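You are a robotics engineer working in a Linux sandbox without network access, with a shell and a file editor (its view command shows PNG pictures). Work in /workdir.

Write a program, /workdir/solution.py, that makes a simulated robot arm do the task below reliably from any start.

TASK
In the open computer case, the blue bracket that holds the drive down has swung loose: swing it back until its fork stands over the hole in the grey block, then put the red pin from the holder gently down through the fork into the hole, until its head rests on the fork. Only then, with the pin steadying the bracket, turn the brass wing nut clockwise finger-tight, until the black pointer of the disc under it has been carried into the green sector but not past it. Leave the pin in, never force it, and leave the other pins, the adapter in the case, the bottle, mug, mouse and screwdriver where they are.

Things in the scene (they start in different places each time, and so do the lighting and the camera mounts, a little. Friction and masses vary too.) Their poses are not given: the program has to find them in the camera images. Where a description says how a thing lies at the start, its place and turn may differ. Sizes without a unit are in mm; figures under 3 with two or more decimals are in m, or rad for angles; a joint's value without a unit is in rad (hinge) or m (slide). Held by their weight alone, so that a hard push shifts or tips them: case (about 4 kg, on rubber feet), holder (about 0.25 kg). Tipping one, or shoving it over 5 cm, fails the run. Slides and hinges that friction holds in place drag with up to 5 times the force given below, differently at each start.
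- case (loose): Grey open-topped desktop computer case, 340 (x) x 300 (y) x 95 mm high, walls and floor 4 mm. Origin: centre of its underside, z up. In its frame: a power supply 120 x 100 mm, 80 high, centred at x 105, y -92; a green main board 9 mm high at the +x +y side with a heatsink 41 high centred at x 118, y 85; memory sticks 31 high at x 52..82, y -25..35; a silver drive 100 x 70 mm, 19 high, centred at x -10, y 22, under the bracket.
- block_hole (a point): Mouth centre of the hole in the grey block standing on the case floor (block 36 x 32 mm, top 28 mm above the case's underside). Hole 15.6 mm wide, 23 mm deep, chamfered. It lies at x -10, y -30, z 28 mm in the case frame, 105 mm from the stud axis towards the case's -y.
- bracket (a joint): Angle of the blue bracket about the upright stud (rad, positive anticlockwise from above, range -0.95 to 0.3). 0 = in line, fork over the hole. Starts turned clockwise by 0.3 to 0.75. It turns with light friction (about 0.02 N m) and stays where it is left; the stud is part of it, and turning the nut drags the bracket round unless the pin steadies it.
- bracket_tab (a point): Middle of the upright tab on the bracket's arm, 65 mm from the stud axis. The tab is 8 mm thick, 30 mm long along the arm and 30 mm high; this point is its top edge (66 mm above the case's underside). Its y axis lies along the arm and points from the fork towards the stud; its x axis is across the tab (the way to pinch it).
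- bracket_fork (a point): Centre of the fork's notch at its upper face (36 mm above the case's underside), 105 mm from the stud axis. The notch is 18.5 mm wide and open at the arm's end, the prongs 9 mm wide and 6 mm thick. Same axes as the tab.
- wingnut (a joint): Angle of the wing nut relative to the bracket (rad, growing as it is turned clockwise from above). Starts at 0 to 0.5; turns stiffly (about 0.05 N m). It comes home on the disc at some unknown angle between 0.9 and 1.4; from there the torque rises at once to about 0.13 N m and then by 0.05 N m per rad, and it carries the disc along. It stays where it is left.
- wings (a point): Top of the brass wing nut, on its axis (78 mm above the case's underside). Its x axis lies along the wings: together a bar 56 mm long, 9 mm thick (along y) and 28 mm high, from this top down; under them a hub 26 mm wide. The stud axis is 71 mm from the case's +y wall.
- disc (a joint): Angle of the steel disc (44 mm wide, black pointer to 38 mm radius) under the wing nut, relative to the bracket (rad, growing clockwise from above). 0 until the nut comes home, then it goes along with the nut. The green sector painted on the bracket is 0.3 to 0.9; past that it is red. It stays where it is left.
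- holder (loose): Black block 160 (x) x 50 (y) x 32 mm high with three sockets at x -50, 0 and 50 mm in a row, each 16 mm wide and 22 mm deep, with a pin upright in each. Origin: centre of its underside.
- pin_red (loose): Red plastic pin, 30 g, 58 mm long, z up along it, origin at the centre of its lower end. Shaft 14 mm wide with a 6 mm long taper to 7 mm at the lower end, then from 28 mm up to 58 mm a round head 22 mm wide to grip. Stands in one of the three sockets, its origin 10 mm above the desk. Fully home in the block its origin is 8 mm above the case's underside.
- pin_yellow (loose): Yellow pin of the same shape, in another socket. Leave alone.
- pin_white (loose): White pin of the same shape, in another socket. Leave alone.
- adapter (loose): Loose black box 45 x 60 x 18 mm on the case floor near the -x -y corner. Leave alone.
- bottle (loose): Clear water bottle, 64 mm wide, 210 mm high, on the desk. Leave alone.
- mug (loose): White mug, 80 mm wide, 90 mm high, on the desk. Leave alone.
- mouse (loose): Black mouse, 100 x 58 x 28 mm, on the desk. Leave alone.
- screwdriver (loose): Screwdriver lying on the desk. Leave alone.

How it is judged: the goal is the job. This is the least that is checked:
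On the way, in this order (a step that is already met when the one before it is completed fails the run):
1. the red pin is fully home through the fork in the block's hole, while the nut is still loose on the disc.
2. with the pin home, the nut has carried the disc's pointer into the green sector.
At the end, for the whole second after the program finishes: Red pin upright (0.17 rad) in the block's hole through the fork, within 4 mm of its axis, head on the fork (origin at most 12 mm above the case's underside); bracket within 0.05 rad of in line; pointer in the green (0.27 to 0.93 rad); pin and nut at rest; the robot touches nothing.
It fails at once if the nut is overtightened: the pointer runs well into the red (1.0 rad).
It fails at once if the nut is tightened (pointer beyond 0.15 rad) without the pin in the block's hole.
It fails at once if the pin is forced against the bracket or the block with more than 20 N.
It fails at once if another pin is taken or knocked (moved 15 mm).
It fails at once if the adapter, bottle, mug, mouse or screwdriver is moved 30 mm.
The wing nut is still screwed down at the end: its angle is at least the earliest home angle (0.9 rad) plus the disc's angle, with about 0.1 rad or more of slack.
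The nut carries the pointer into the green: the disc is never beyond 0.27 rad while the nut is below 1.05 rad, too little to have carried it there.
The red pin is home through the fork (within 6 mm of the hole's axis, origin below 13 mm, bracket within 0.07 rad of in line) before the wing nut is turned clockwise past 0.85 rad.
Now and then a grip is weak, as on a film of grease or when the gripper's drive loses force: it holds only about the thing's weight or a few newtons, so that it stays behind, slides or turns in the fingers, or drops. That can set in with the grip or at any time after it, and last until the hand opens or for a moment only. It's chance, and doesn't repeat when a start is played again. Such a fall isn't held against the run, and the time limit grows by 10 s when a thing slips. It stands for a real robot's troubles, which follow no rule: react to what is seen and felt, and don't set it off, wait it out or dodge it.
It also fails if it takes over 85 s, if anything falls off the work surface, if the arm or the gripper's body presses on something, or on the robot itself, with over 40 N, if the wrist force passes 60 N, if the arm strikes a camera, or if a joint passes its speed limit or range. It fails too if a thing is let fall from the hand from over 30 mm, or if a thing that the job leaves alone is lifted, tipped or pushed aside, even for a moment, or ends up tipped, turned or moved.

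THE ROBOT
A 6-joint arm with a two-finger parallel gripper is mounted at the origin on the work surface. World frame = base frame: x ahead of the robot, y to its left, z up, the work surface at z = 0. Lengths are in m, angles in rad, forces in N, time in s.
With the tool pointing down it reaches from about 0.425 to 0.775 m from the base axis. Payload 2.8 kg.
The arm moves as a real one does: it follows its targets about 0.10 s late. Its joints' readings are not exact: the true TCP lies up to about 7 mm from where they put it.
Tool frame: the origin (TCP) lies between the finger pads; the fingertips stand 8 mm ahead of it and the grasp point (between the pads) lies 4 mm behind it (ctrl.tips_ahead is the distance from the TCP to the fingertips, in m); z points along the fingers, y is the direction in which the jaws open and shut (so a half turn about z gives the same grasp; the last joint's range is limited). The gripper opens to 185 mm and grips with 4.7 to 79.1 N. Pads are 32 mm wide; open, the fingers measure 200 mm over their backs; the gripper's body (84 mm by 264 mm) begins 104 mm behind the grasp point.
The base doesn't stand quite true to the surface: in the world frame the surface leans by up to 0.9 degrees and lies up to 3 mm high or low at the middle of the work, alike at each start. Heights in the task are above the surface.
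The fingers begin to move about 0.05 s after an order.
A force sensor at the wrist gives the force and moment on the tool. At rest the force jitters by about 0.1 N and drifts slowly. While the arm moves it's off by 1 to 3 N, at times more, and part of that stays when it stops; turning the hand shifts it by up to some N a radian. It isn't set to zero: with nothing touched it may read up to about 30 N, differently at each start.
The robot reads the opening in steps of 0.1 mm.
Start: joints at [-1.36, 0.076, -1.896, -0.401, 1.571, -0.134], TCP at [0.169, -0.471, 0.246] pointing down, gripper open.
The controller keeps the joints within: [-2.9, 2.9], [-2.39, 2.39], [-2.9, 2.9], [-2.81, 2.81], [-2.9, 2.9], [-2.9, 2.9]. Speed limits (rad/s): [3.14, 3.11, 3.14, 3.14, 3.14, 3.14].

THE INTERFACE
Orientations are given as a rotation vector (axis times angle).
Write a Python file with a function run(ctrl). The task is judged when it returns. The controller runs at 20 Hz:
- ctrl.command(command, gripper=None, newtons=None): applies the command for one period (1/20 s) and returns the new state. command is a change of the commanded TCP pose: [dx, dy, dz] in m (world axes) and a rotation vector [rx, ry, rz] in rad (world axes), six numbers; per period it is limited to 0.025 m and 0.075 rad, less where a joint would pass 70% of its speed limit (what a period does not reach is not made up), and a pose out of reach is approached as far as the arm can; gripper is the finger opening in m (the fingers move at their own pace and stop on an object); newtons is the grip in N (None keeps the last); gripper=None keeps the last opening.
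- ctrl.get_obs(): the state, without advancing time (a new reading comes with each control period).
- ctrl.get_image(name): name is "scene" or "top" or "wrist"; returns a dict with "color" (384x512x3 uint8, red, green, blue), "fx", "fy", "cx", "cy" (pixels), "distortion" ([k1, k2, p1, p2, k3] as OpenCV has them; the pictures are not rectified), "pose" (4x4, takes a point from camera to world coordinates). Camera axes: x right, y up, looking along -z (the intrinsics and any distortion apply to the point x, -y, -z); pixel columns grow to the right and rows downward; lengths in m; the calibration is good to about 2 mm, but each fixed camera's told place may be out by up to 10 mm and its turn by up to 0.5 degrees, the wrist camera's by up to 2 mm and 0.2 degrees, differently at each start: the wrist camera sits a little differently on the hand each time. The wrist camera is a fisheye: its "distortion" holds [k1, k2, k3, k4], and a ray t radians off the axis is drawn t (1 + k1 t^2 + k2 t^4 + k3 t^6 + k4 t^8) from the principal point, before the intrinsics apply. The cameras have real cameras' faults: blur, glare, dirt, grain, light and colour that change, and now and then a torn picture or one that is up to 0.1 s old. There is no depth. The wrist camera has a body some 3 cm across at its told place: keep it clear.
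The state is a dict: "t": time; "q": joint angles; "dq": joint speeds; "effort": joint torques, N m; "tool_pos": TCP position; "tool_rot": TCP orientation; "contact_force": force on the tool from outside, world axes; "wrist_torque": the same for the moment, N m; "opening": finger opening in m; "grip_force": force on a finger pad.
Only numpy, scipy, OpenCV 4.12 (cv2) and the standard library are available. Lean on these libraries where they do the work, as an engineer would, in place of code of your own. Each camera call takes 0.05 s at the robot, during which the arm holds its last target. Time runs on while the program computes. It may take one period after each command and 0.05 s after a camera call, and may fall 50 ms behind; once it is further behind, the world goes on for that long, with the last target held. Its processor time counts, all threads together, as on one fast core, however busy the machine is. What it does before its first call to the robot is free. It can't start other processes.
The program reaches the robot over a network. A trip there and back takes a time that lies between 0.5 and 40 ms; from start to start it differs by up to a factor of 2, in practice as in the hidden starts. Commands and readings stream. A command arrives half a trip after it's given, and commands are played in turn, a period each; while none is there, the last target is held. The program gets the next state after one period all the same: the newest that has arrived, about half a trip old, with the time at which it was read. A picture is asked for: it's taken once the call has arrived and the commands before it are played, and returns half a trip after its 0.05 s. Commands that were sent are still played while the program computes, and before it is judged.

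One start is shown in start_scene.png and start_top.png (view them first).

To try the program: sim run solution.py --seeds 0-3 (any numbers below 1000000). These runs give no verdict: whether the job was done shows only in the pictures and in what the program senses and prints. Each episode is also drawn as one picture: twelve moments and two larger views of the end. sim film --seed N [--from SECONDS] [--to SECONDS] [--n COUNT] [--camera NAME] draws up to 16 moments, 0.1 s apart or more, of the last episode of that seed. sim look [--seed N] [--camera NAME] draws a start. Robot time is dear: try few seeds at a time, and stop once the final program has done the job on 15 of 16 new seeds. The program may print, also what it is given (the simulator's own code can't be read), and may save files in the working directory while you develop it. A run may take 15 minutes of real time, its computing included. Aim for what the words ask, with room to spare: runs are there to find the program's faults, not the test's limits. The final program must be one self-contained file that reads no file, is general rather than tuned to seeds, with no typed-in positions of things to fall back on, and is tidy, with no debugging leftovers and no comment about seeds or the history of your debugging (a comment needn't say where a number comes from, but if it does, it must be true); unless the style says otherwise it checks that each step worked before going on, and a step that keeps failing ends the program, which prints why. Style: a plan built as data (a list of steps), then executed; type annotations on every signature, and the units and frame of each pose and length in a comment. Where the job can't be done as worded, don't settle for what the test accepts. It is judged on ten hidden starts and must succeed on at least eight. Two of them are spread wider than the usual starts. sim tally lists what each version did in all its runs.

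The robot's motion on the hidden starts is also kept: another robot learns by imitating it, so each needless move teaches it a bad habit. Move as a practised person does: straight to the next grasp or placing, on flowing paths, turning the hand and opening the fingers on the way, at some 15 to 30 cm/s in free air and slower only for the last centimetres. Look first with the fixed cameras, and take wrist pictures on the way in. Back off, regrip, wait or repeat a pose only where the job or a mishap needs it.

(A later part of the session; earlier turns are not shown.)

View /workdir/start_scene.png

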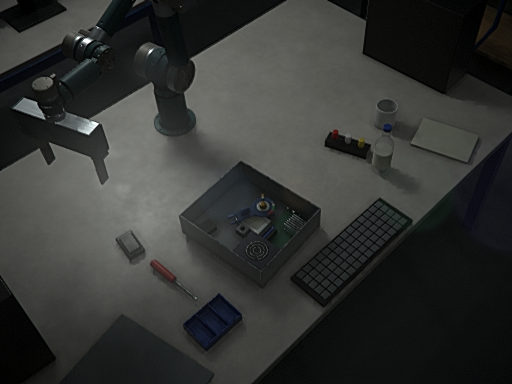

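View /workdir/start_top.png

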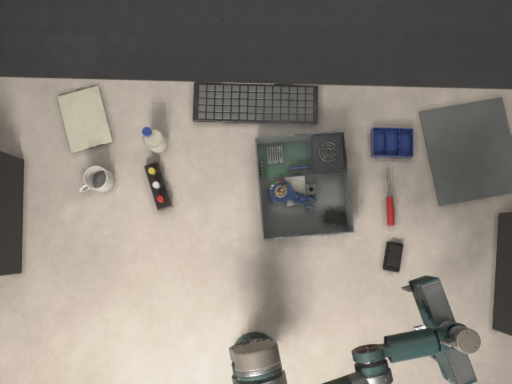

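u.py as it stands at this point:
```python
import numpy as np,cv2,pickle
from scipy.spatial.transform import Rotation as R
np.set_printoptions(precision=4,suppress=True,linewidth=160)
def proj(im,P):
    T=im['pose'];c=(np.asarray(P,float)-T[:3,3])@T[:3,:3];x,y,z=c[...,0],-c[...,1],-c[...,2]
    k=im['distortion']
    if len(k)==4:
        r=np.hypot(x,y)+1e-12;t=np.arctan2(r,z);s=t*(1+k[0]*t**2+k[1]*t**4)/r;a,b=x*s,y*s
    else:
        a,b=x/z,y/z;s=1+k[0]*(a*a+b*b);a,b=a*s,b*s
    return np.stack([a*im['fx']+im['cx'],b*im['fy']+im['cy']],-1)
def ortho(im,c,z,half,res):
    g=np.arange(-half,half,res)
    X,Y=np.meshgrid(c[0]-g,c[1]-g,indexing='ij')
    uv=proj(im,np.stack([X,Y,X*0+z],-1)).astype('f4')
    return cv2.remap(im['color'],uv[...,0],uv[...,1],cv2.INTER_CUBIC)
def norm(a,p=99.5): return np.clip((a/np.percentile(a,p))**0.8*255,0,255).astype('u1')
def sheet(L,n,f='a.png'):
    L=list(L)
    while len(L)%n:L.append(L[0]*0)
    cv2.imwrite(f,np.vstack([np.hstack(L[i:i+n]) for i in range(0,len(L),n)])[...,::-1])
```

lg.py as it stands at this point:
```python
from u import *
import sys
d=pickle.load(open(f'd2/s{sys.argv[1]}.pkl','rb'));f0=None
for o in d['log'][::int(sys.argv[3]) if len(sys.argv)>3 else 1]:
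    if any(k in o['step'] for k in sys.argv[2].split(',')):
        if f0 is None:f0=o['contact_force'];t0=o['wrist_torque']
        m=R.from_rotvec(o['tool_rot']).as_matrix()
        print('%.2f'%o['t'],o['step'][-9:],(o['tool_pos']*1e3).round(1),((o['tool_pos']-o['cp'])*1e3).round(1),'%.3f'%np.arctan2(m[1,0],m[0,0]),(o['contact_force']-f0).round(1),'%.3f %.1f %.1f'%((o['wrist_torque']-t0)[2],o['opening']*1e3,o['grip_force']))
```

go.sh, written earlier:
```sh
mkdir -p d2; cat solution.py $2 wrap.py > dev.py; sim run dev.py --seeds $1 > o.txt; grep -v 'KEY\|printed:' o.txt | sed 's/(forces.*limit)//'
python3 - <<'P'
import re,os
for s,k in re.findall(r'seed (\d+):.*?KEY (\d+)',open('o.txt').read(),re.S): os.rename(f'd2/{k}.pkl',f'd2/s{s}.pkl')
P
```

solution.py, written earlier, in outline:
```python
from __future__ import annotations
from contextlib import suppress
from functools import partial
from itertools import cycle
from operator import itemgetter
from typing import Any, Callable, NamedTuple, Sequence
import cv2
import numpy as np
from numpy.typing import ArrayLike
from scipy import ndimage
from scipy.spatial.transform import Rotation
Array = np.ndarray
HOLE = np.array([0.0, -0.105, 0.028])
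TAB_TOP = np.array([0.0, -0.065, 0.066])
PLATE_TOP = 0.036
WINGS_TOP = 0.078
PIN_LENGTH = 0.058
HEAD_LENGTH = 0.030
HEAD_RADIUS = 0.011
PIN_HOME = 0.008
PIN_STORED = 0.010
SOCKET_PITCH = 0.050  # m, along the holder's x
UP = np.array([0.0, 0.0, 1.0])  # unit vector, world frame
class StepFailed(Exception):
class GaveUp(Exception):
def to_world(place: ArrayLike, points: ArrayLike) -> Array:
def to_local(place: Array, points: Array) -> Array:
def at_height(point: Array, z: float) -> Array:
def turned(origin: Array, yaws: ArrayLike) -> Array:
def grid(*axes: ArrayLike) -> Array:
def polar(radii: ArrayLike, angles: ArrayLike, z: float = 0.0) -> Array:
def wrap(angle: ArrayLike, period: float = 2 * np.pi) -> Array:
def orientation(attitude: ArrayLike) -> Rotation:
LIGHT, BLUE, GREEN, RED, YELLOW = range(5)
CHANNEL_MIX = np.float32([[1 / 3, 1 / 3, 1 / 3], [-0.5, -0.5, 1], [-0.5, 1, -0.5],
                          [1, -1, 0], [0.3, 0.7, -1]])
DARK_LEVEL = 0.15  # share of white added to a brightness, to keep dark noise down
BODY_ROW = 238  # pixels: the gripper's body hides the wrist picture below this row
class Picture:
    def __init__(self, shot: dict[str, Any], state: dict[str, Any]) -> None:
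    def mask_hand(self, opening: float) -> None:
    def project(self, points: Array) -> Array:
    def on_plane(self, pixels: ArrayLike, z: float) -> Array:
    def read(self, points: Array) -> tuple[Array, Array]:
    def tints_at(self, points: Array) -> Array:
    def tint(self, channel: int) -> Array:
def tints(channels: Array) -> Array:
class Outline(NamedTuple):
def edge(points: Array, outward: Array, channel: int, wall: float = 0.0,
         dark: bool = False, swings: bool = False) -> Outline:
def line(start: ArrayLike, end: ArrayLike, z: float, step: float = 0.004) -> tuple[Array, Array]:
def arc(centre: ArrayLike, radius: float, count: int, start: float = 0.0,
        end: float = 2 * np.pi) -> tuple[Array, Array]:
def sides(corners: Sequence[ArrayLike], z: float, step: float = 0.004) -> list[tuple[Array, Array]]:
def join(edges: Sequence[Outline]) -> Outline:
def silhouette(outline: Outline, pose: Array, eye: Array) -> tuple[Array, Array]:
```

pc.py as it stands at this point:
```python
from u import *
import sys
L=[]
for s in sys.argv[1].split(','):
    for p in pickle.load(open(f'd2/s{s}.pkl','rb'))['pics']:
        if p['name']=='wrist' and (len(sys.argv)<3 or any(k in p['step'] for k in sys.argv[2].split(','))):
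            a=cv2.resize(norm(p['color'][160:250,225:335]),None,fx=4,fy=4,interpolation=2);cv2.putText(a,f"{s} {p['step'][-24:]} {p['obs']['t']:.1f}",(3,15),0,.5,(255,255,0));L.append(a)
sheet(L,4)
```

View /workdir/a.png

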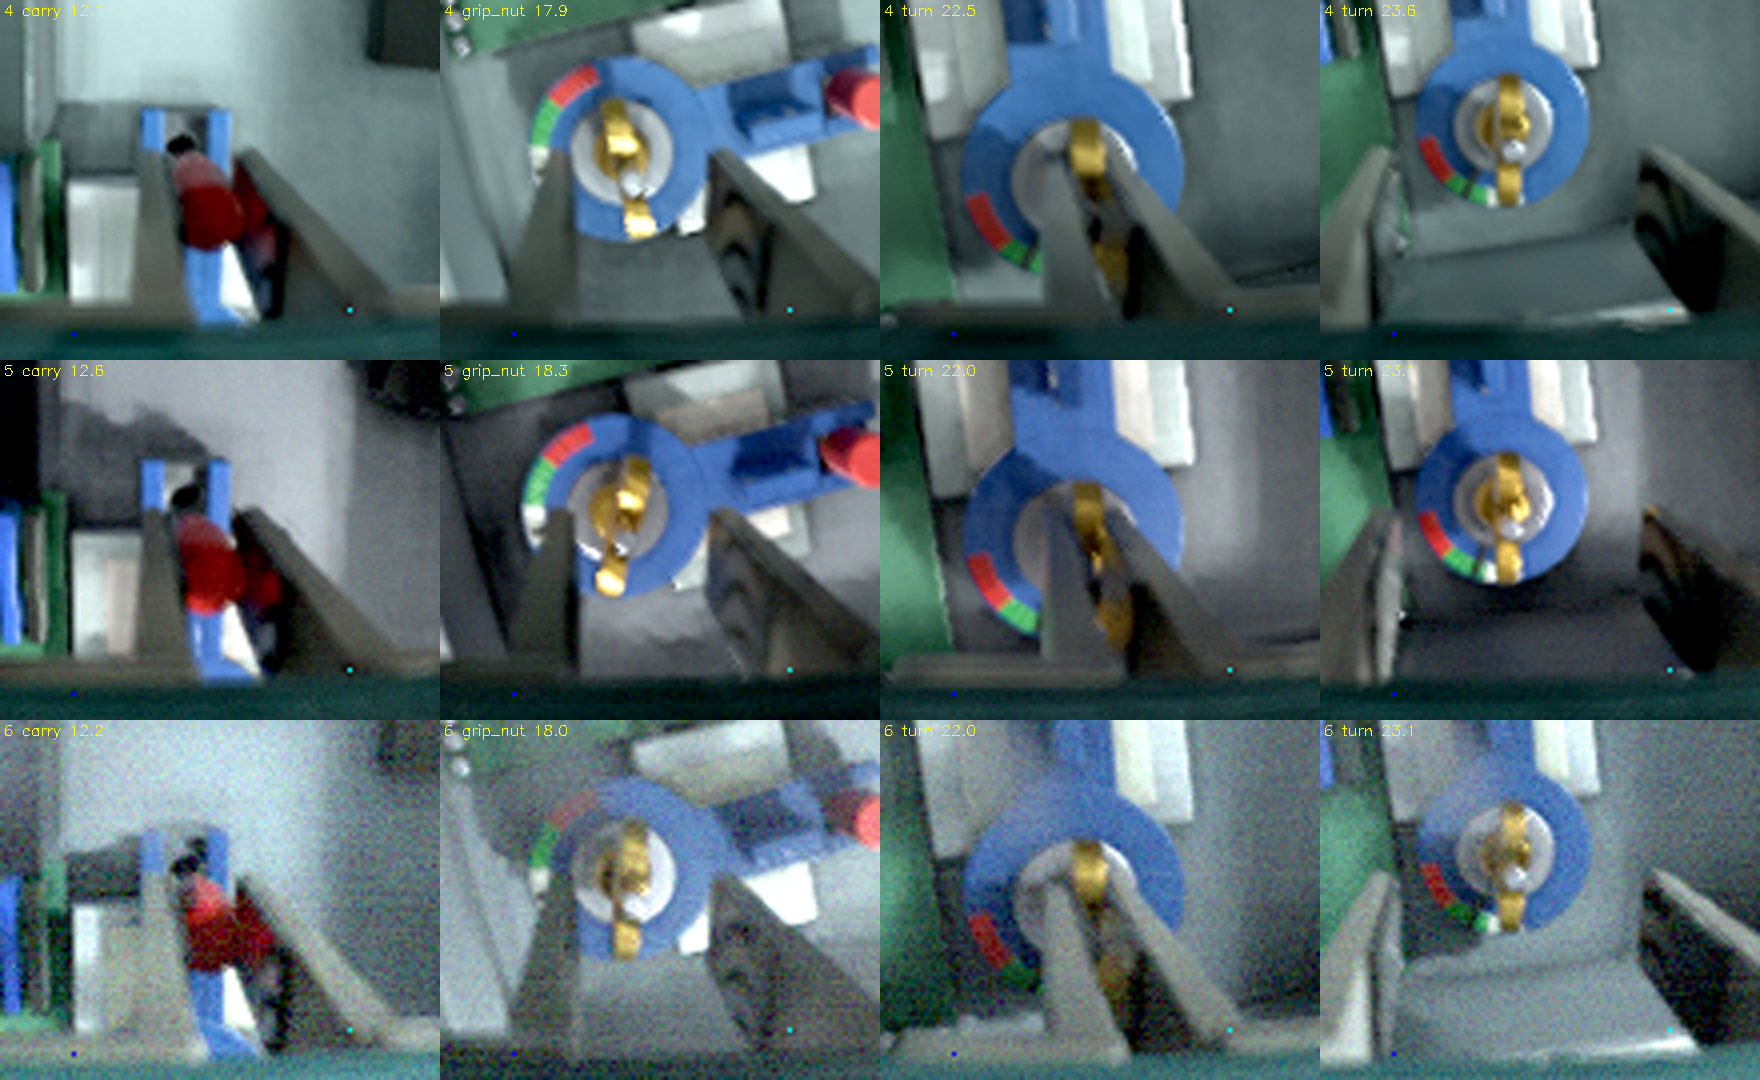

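```bash
cd /workdir; cat > wrap.py <<'E'

import pickle as _pk, time as _tm, traceback as _tb, types as _ty
np.set_printoptions(precision=4,suppress=True,linewidth=200)
_run=run
class _C:
    def __init__(s,c): s.c=c;s.log=[];s.pics=[];s.tips_ahead=c.tips_ahead;s.p=np.array(c.get_obs()['tool_pos']);s.step=''
    def get_obs(s): return s.c.get_obs()
    def command(s,d,g=None,n=None):
        g,n=globals().get('_fault',lambda s,g,n:(g,n))(s,g,n)
        o=s.c.command(d,g,n);s.p=s.p+d[:3];s.log.append(dict(o,cp=s.p,d=d,g=g,n=n,step=s.step));return o
    def get_image(s,n):
        i=s.c.get_image(n);s.pics.append(dict(i,obs=s.c.get_obs(),name=n,step=s.step,job={k:np.copy(v) for k,v in vars(s.job).items() if isinstance(v,(np.ndarray,float))},shift=s.job.arm.camera_shift.copy()));return i
def run(ctrl):
    c=_C(ctrl)
    def mk(n,v):
        def f(self,*a,**k):
            c.job=self;old=c.step;c.step=(old+'/' if old else '')+n
            try:
                r=v(self,*a,**k);A=self.arm
                if n=='swing_bracket':print('swing %.3f shift %.1f z %.1f'%(self.case[4],A.camera_shift[1]*1e3,self.case[2]*1e3),end=' | ')
                if n=='aim_pin':print('slide %.0f'%(1e3*measure_slide(a[0],self.held)),(self.held*1e3).round(),end=' | ')
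                if n=='insert_pin':print('seat',((A.read_pos+A.read_rot.apply(self.held)-self.seat)*1e3).round(1),end=' | ')
                if n=='see_pin_home':print('pin %.1f nut0 %.2f'%(1e3*np.linalg.norm(measure_pin(a[0],self.seat)-self.seat),self.nut),end=' | ')
                if n=='read_dial':print('br %.3f nut %.2f hand %.2f home %.2f ptr %.2f'%(self.case[4],self.nut,self.bracket[3]-A.read_yaw,self.nut_home or -1,r))
                if n in('spot_pin','view_fallen_pin'):print(n,r,'t',A.state['t'])
                return r
            finally: c.step=old
        return f
    for n,v in list(vars(Job).items()):
        if isinstance(v,_ty.FunctionType) and n not in('has_pin','above','route','__init__'):setattr(Job,n,mk(n,v))
    try: _run(c)
    except Exception: print(_tb.format_exc()[-500:])
    print('pics',len(c.pics))
    k=_tm.time_ns()%10**9;print('KEY',k);_pk.dump(dict(log=c.log,pics=c.pics),open('/workdir/d2/%d.pkl'%k,'wb'))
E
bash go.sh 7-8
```

```text
seed 7: ran (18.87 s, 0.07 s of it while the program computed)
  peaks : {'wrist_N': 11.21, 'joint_speed': 0.42}
    swing 0.000 shift 0.1 z -0.2 | slide 0 [ 0. -0. 49.] | seat [ 0.2  1.  -5.2] | pin 0.3 nut0 0.21 | ", line 1173, in f
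        r=v(self,*a,**k);A=self.arm
      File "/workdir/dev.py", line 1068, in turn_nut
        home = self.nut_home or felt_home(np.array(angles), np.array(torques))
                                ~~~~~~~~~^^^^^^^^^^^^^^^^^^^^^^^^^^^^^^^^^^^^^
      File "/workdir/dev.py", line 517, in felt_home
        for home in np.arange(NUT_HOME[0] - 0.05, min(NUT_HOME[1] + 0.05, angles[-1] - 0.16), 0.02):
                              ^^^^^^^^
    NameError: name 'NUT_HOME' is not defined. Did you mean: 'PIN_HOME'?
    
    pics 6
seed 8: ran (18.82 s, 0.06 s of it while the program computed)
  peaks : {'wrist_N': 9.07, 'joint_speed': 0.41}
    swing 0.010 shift 0.2 z -0.7 | slide 0 [ 0. -0. 50.] | seat [ 0.2  0.2 -5.4] | pin 0.1 nut0 0.22 | ", line 1173, in f
        r=v(self,*a,**k);A=self.arm
      File "/workdir/dev.py", line 1068, in turn_nut
        home = self.nut_home or felt_home(np.array(angles), np.array(torques))
                                ~~~~~~~~~^^^^^^^^^^^^^^^^^^^^^^^^^^^^^^^^^^^^^
      File "/workdir/dev.py", line 517, in felt_home
        for home in np.arange(NUT_HOME[0] - 0.05, min(NUT_HOME[1] + 0.05, angles[-1] - 0.16), 0.02):
                              ^^^^^^^^
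    NameError: name 'NUT_HOME' is not defined. Did you mean: 'PIN_HOME'?
    
    pics 6
2 run
```

```bash
cd /workdir; sed -i "s/^SOCKET_PITCH = .*/&\nNUT_HOME = (0.9, 1.4)  # rad, clockwise on the bracket: where the nut may come home/" solution.py
cat > ld.py <<'E'
from u import *
from solution import *
def pics(s,key):
    for p in pickle.load(open(f'd2/s{s}.pkl','rb'))['pics']:
        if key in p['step']:
            p['pose']=p['pose'].copy()
            if p['name']=='wrist':p['pose'][:3,3]+=R.from_rotvec(p['obs']['tool_rot']).apply(p['shift'])
            yield Picture(p,p['obs']),p['job'],p
E
python3 - <<'E'
from ld import *
for s in range(2,9):
  for P,j,p in pics(s,'carry'):
    sl=np.arange(-0.012,0.036,.001);v,_=P.read(P.tool_pos+P.tool_rot.apply(j['held']+grid([-.011],[-.002,0,.002],sl-.058)))
    o=[]
    for f in (tints(v)[:,RED],np.maximum(tints(v)[:,RED],0),v[:,RED],np.maximum(v[:,RED],0)):
        o.append(sl[ndimage.gaussian_filter1d(f.reshape(3,-1).mean(0),3,order=1,mode='nearest').argmax()]*1e3)
    print(s,np.round(o),v[:,RED].reshape(3,-1).mean(0)[::3].round(2))
E
python3 lg.py 8 insert | tail -14; python3 pc.py 7,8 carry,leave
```

View /workdir/a.png

```text
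2 [6. 8. 5. 7.] [-0.1  -0.1  -0.11 -0.1  -0.09 -0.04  0.02  0.07  0.09  0.09  0.09  0.09  0.08  0.08  0.08  0.08]
3 [8. 9. 5. 8.] [-0.17 -0.17 -0.17 -0.18 -0.16 -0.1   0.    0.07  0.1   0.11  0.12  0.13  0.13  0.14  0.14  0.14]
4 [8. 9. 5. 8.] [-0.19 -0.2  -0.2  -0.2  -0.18 -0.11  0.01  0.09  0.13  0.14  0.15  0.15  0.15  0.16  0.16  0.16]
5 [4. 4. 3. 3.] [-0.17 -0.18 -0.19 -0.17 -0.    0.32  0.6   0.71  0.68  0.62  0.54  0.46  0.41  0.38  0.36  0.35]
6 [7. 8. 5. 7.] [-0.11 -0.1  -0.12 -0.12 -0.09 -0.04  0.04  0.11  0.15  0.16  0.14  0.14  0.14  0.16  0.17  0.16]
7 [7. 8. 4. 7.] [-0.16 -0.16 -0.16 -0.16 -0.14 -0.07  0.03  0.1   0.12  0.13  0.13  0.13  0.13  0.14  0.14  0.14]
8 [7. 7. 4. 6.] [-0.17 -0.18 -0.19 -0.19 -0.14 -0.02  0.12  0.23  0.27  0.27  0.27  0.27  0.27  0.26  0.27  0.27]
13.86 nsert_pin [560.1 -17.8  53.3] [ 0.2 -0.9  1.9] -1.453 [-0.8  2.2  0.8] -0.017 21.8 7.0
13.91 nsert_pin [560.  -17.8  52.9] [ 0.2 -0.9  1.9] -1.453 [-0.6  2.4  0.7] -0.000 21.8 7.0
13.96 nsert_pin [560.  -17.8  52.5] [ 0.2 -1.   1.9] -1.453 [-0.8  2.2  0.7] -0.004 21.8 7.0
14.01 nsert_pin [560.  -17.8  52. ] [ 0.2 -1.1  1.9] -1.453 [-0.5  2.3  0.6] -0.009 21.8 7.0
14.06 nsert_pin [559.9 -17.8  51.6] [ 0.2 -1.2  1.9] -1.453 [-0.6  2.4  0.6] -0.015 21.8 7.0
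14.11 nsert_pin [559.9 -17.8  51.1] [ 0.2 -1.3  1.9] -1.453 [-0.8  2.4  0.7] 0.001 21.8 7.0
14.16 nsert_pin [559.9 -17.8  50.7] [ 0.2 -1.4  1.9] -1.454 [-0.7  2.   0.6] -0.027 21.8 7.0
14.21 nsert_pin [559.9 -17.8  50.2] [ 0.2 -1.4  1.9] -1.454 [-0.4  2.1  0.7] -0.016 21.8 7.0
14.26 nsert_pin [559.8 -17.8  49.8] [ 0.2 -1.5  1.9] -1.454 [-0.4  2.2  0.6] -0.021 21.8 7.0
14.31 nsert_pin [559.8 -17.8  49.3] [ 0.2 -1.6  1.9] -1.454 [-0.3  2.2  0.7] -0.013 21.8 7.0
14.36 nsert_pin [559.8 -17.7  48.9] [ 0.2 -1.6  1.9] -1.454 [-0.2  2.   0.8] -0.018 21.8 7.0
14.41 nsert_pin [559.8 -17.6  48.4] [ 0.2 -1.5  1.9] -1.454 [-0.3  1.3  1.7] -0.015 21.8 7.0
14.46 nsert_pin [560.  -17.5  48.2] [ 0.4 -1.4  2.2] -1.454 [-1.6  0.8  5. ] -0.022 21.8 7.0
14.51 nsert_pin [560.3 -17.4  48.1] [ 0.7 -1.3 -0.1] -1.454 [-3.2  0.3  7.7] -0.027 21.8 7.0
```

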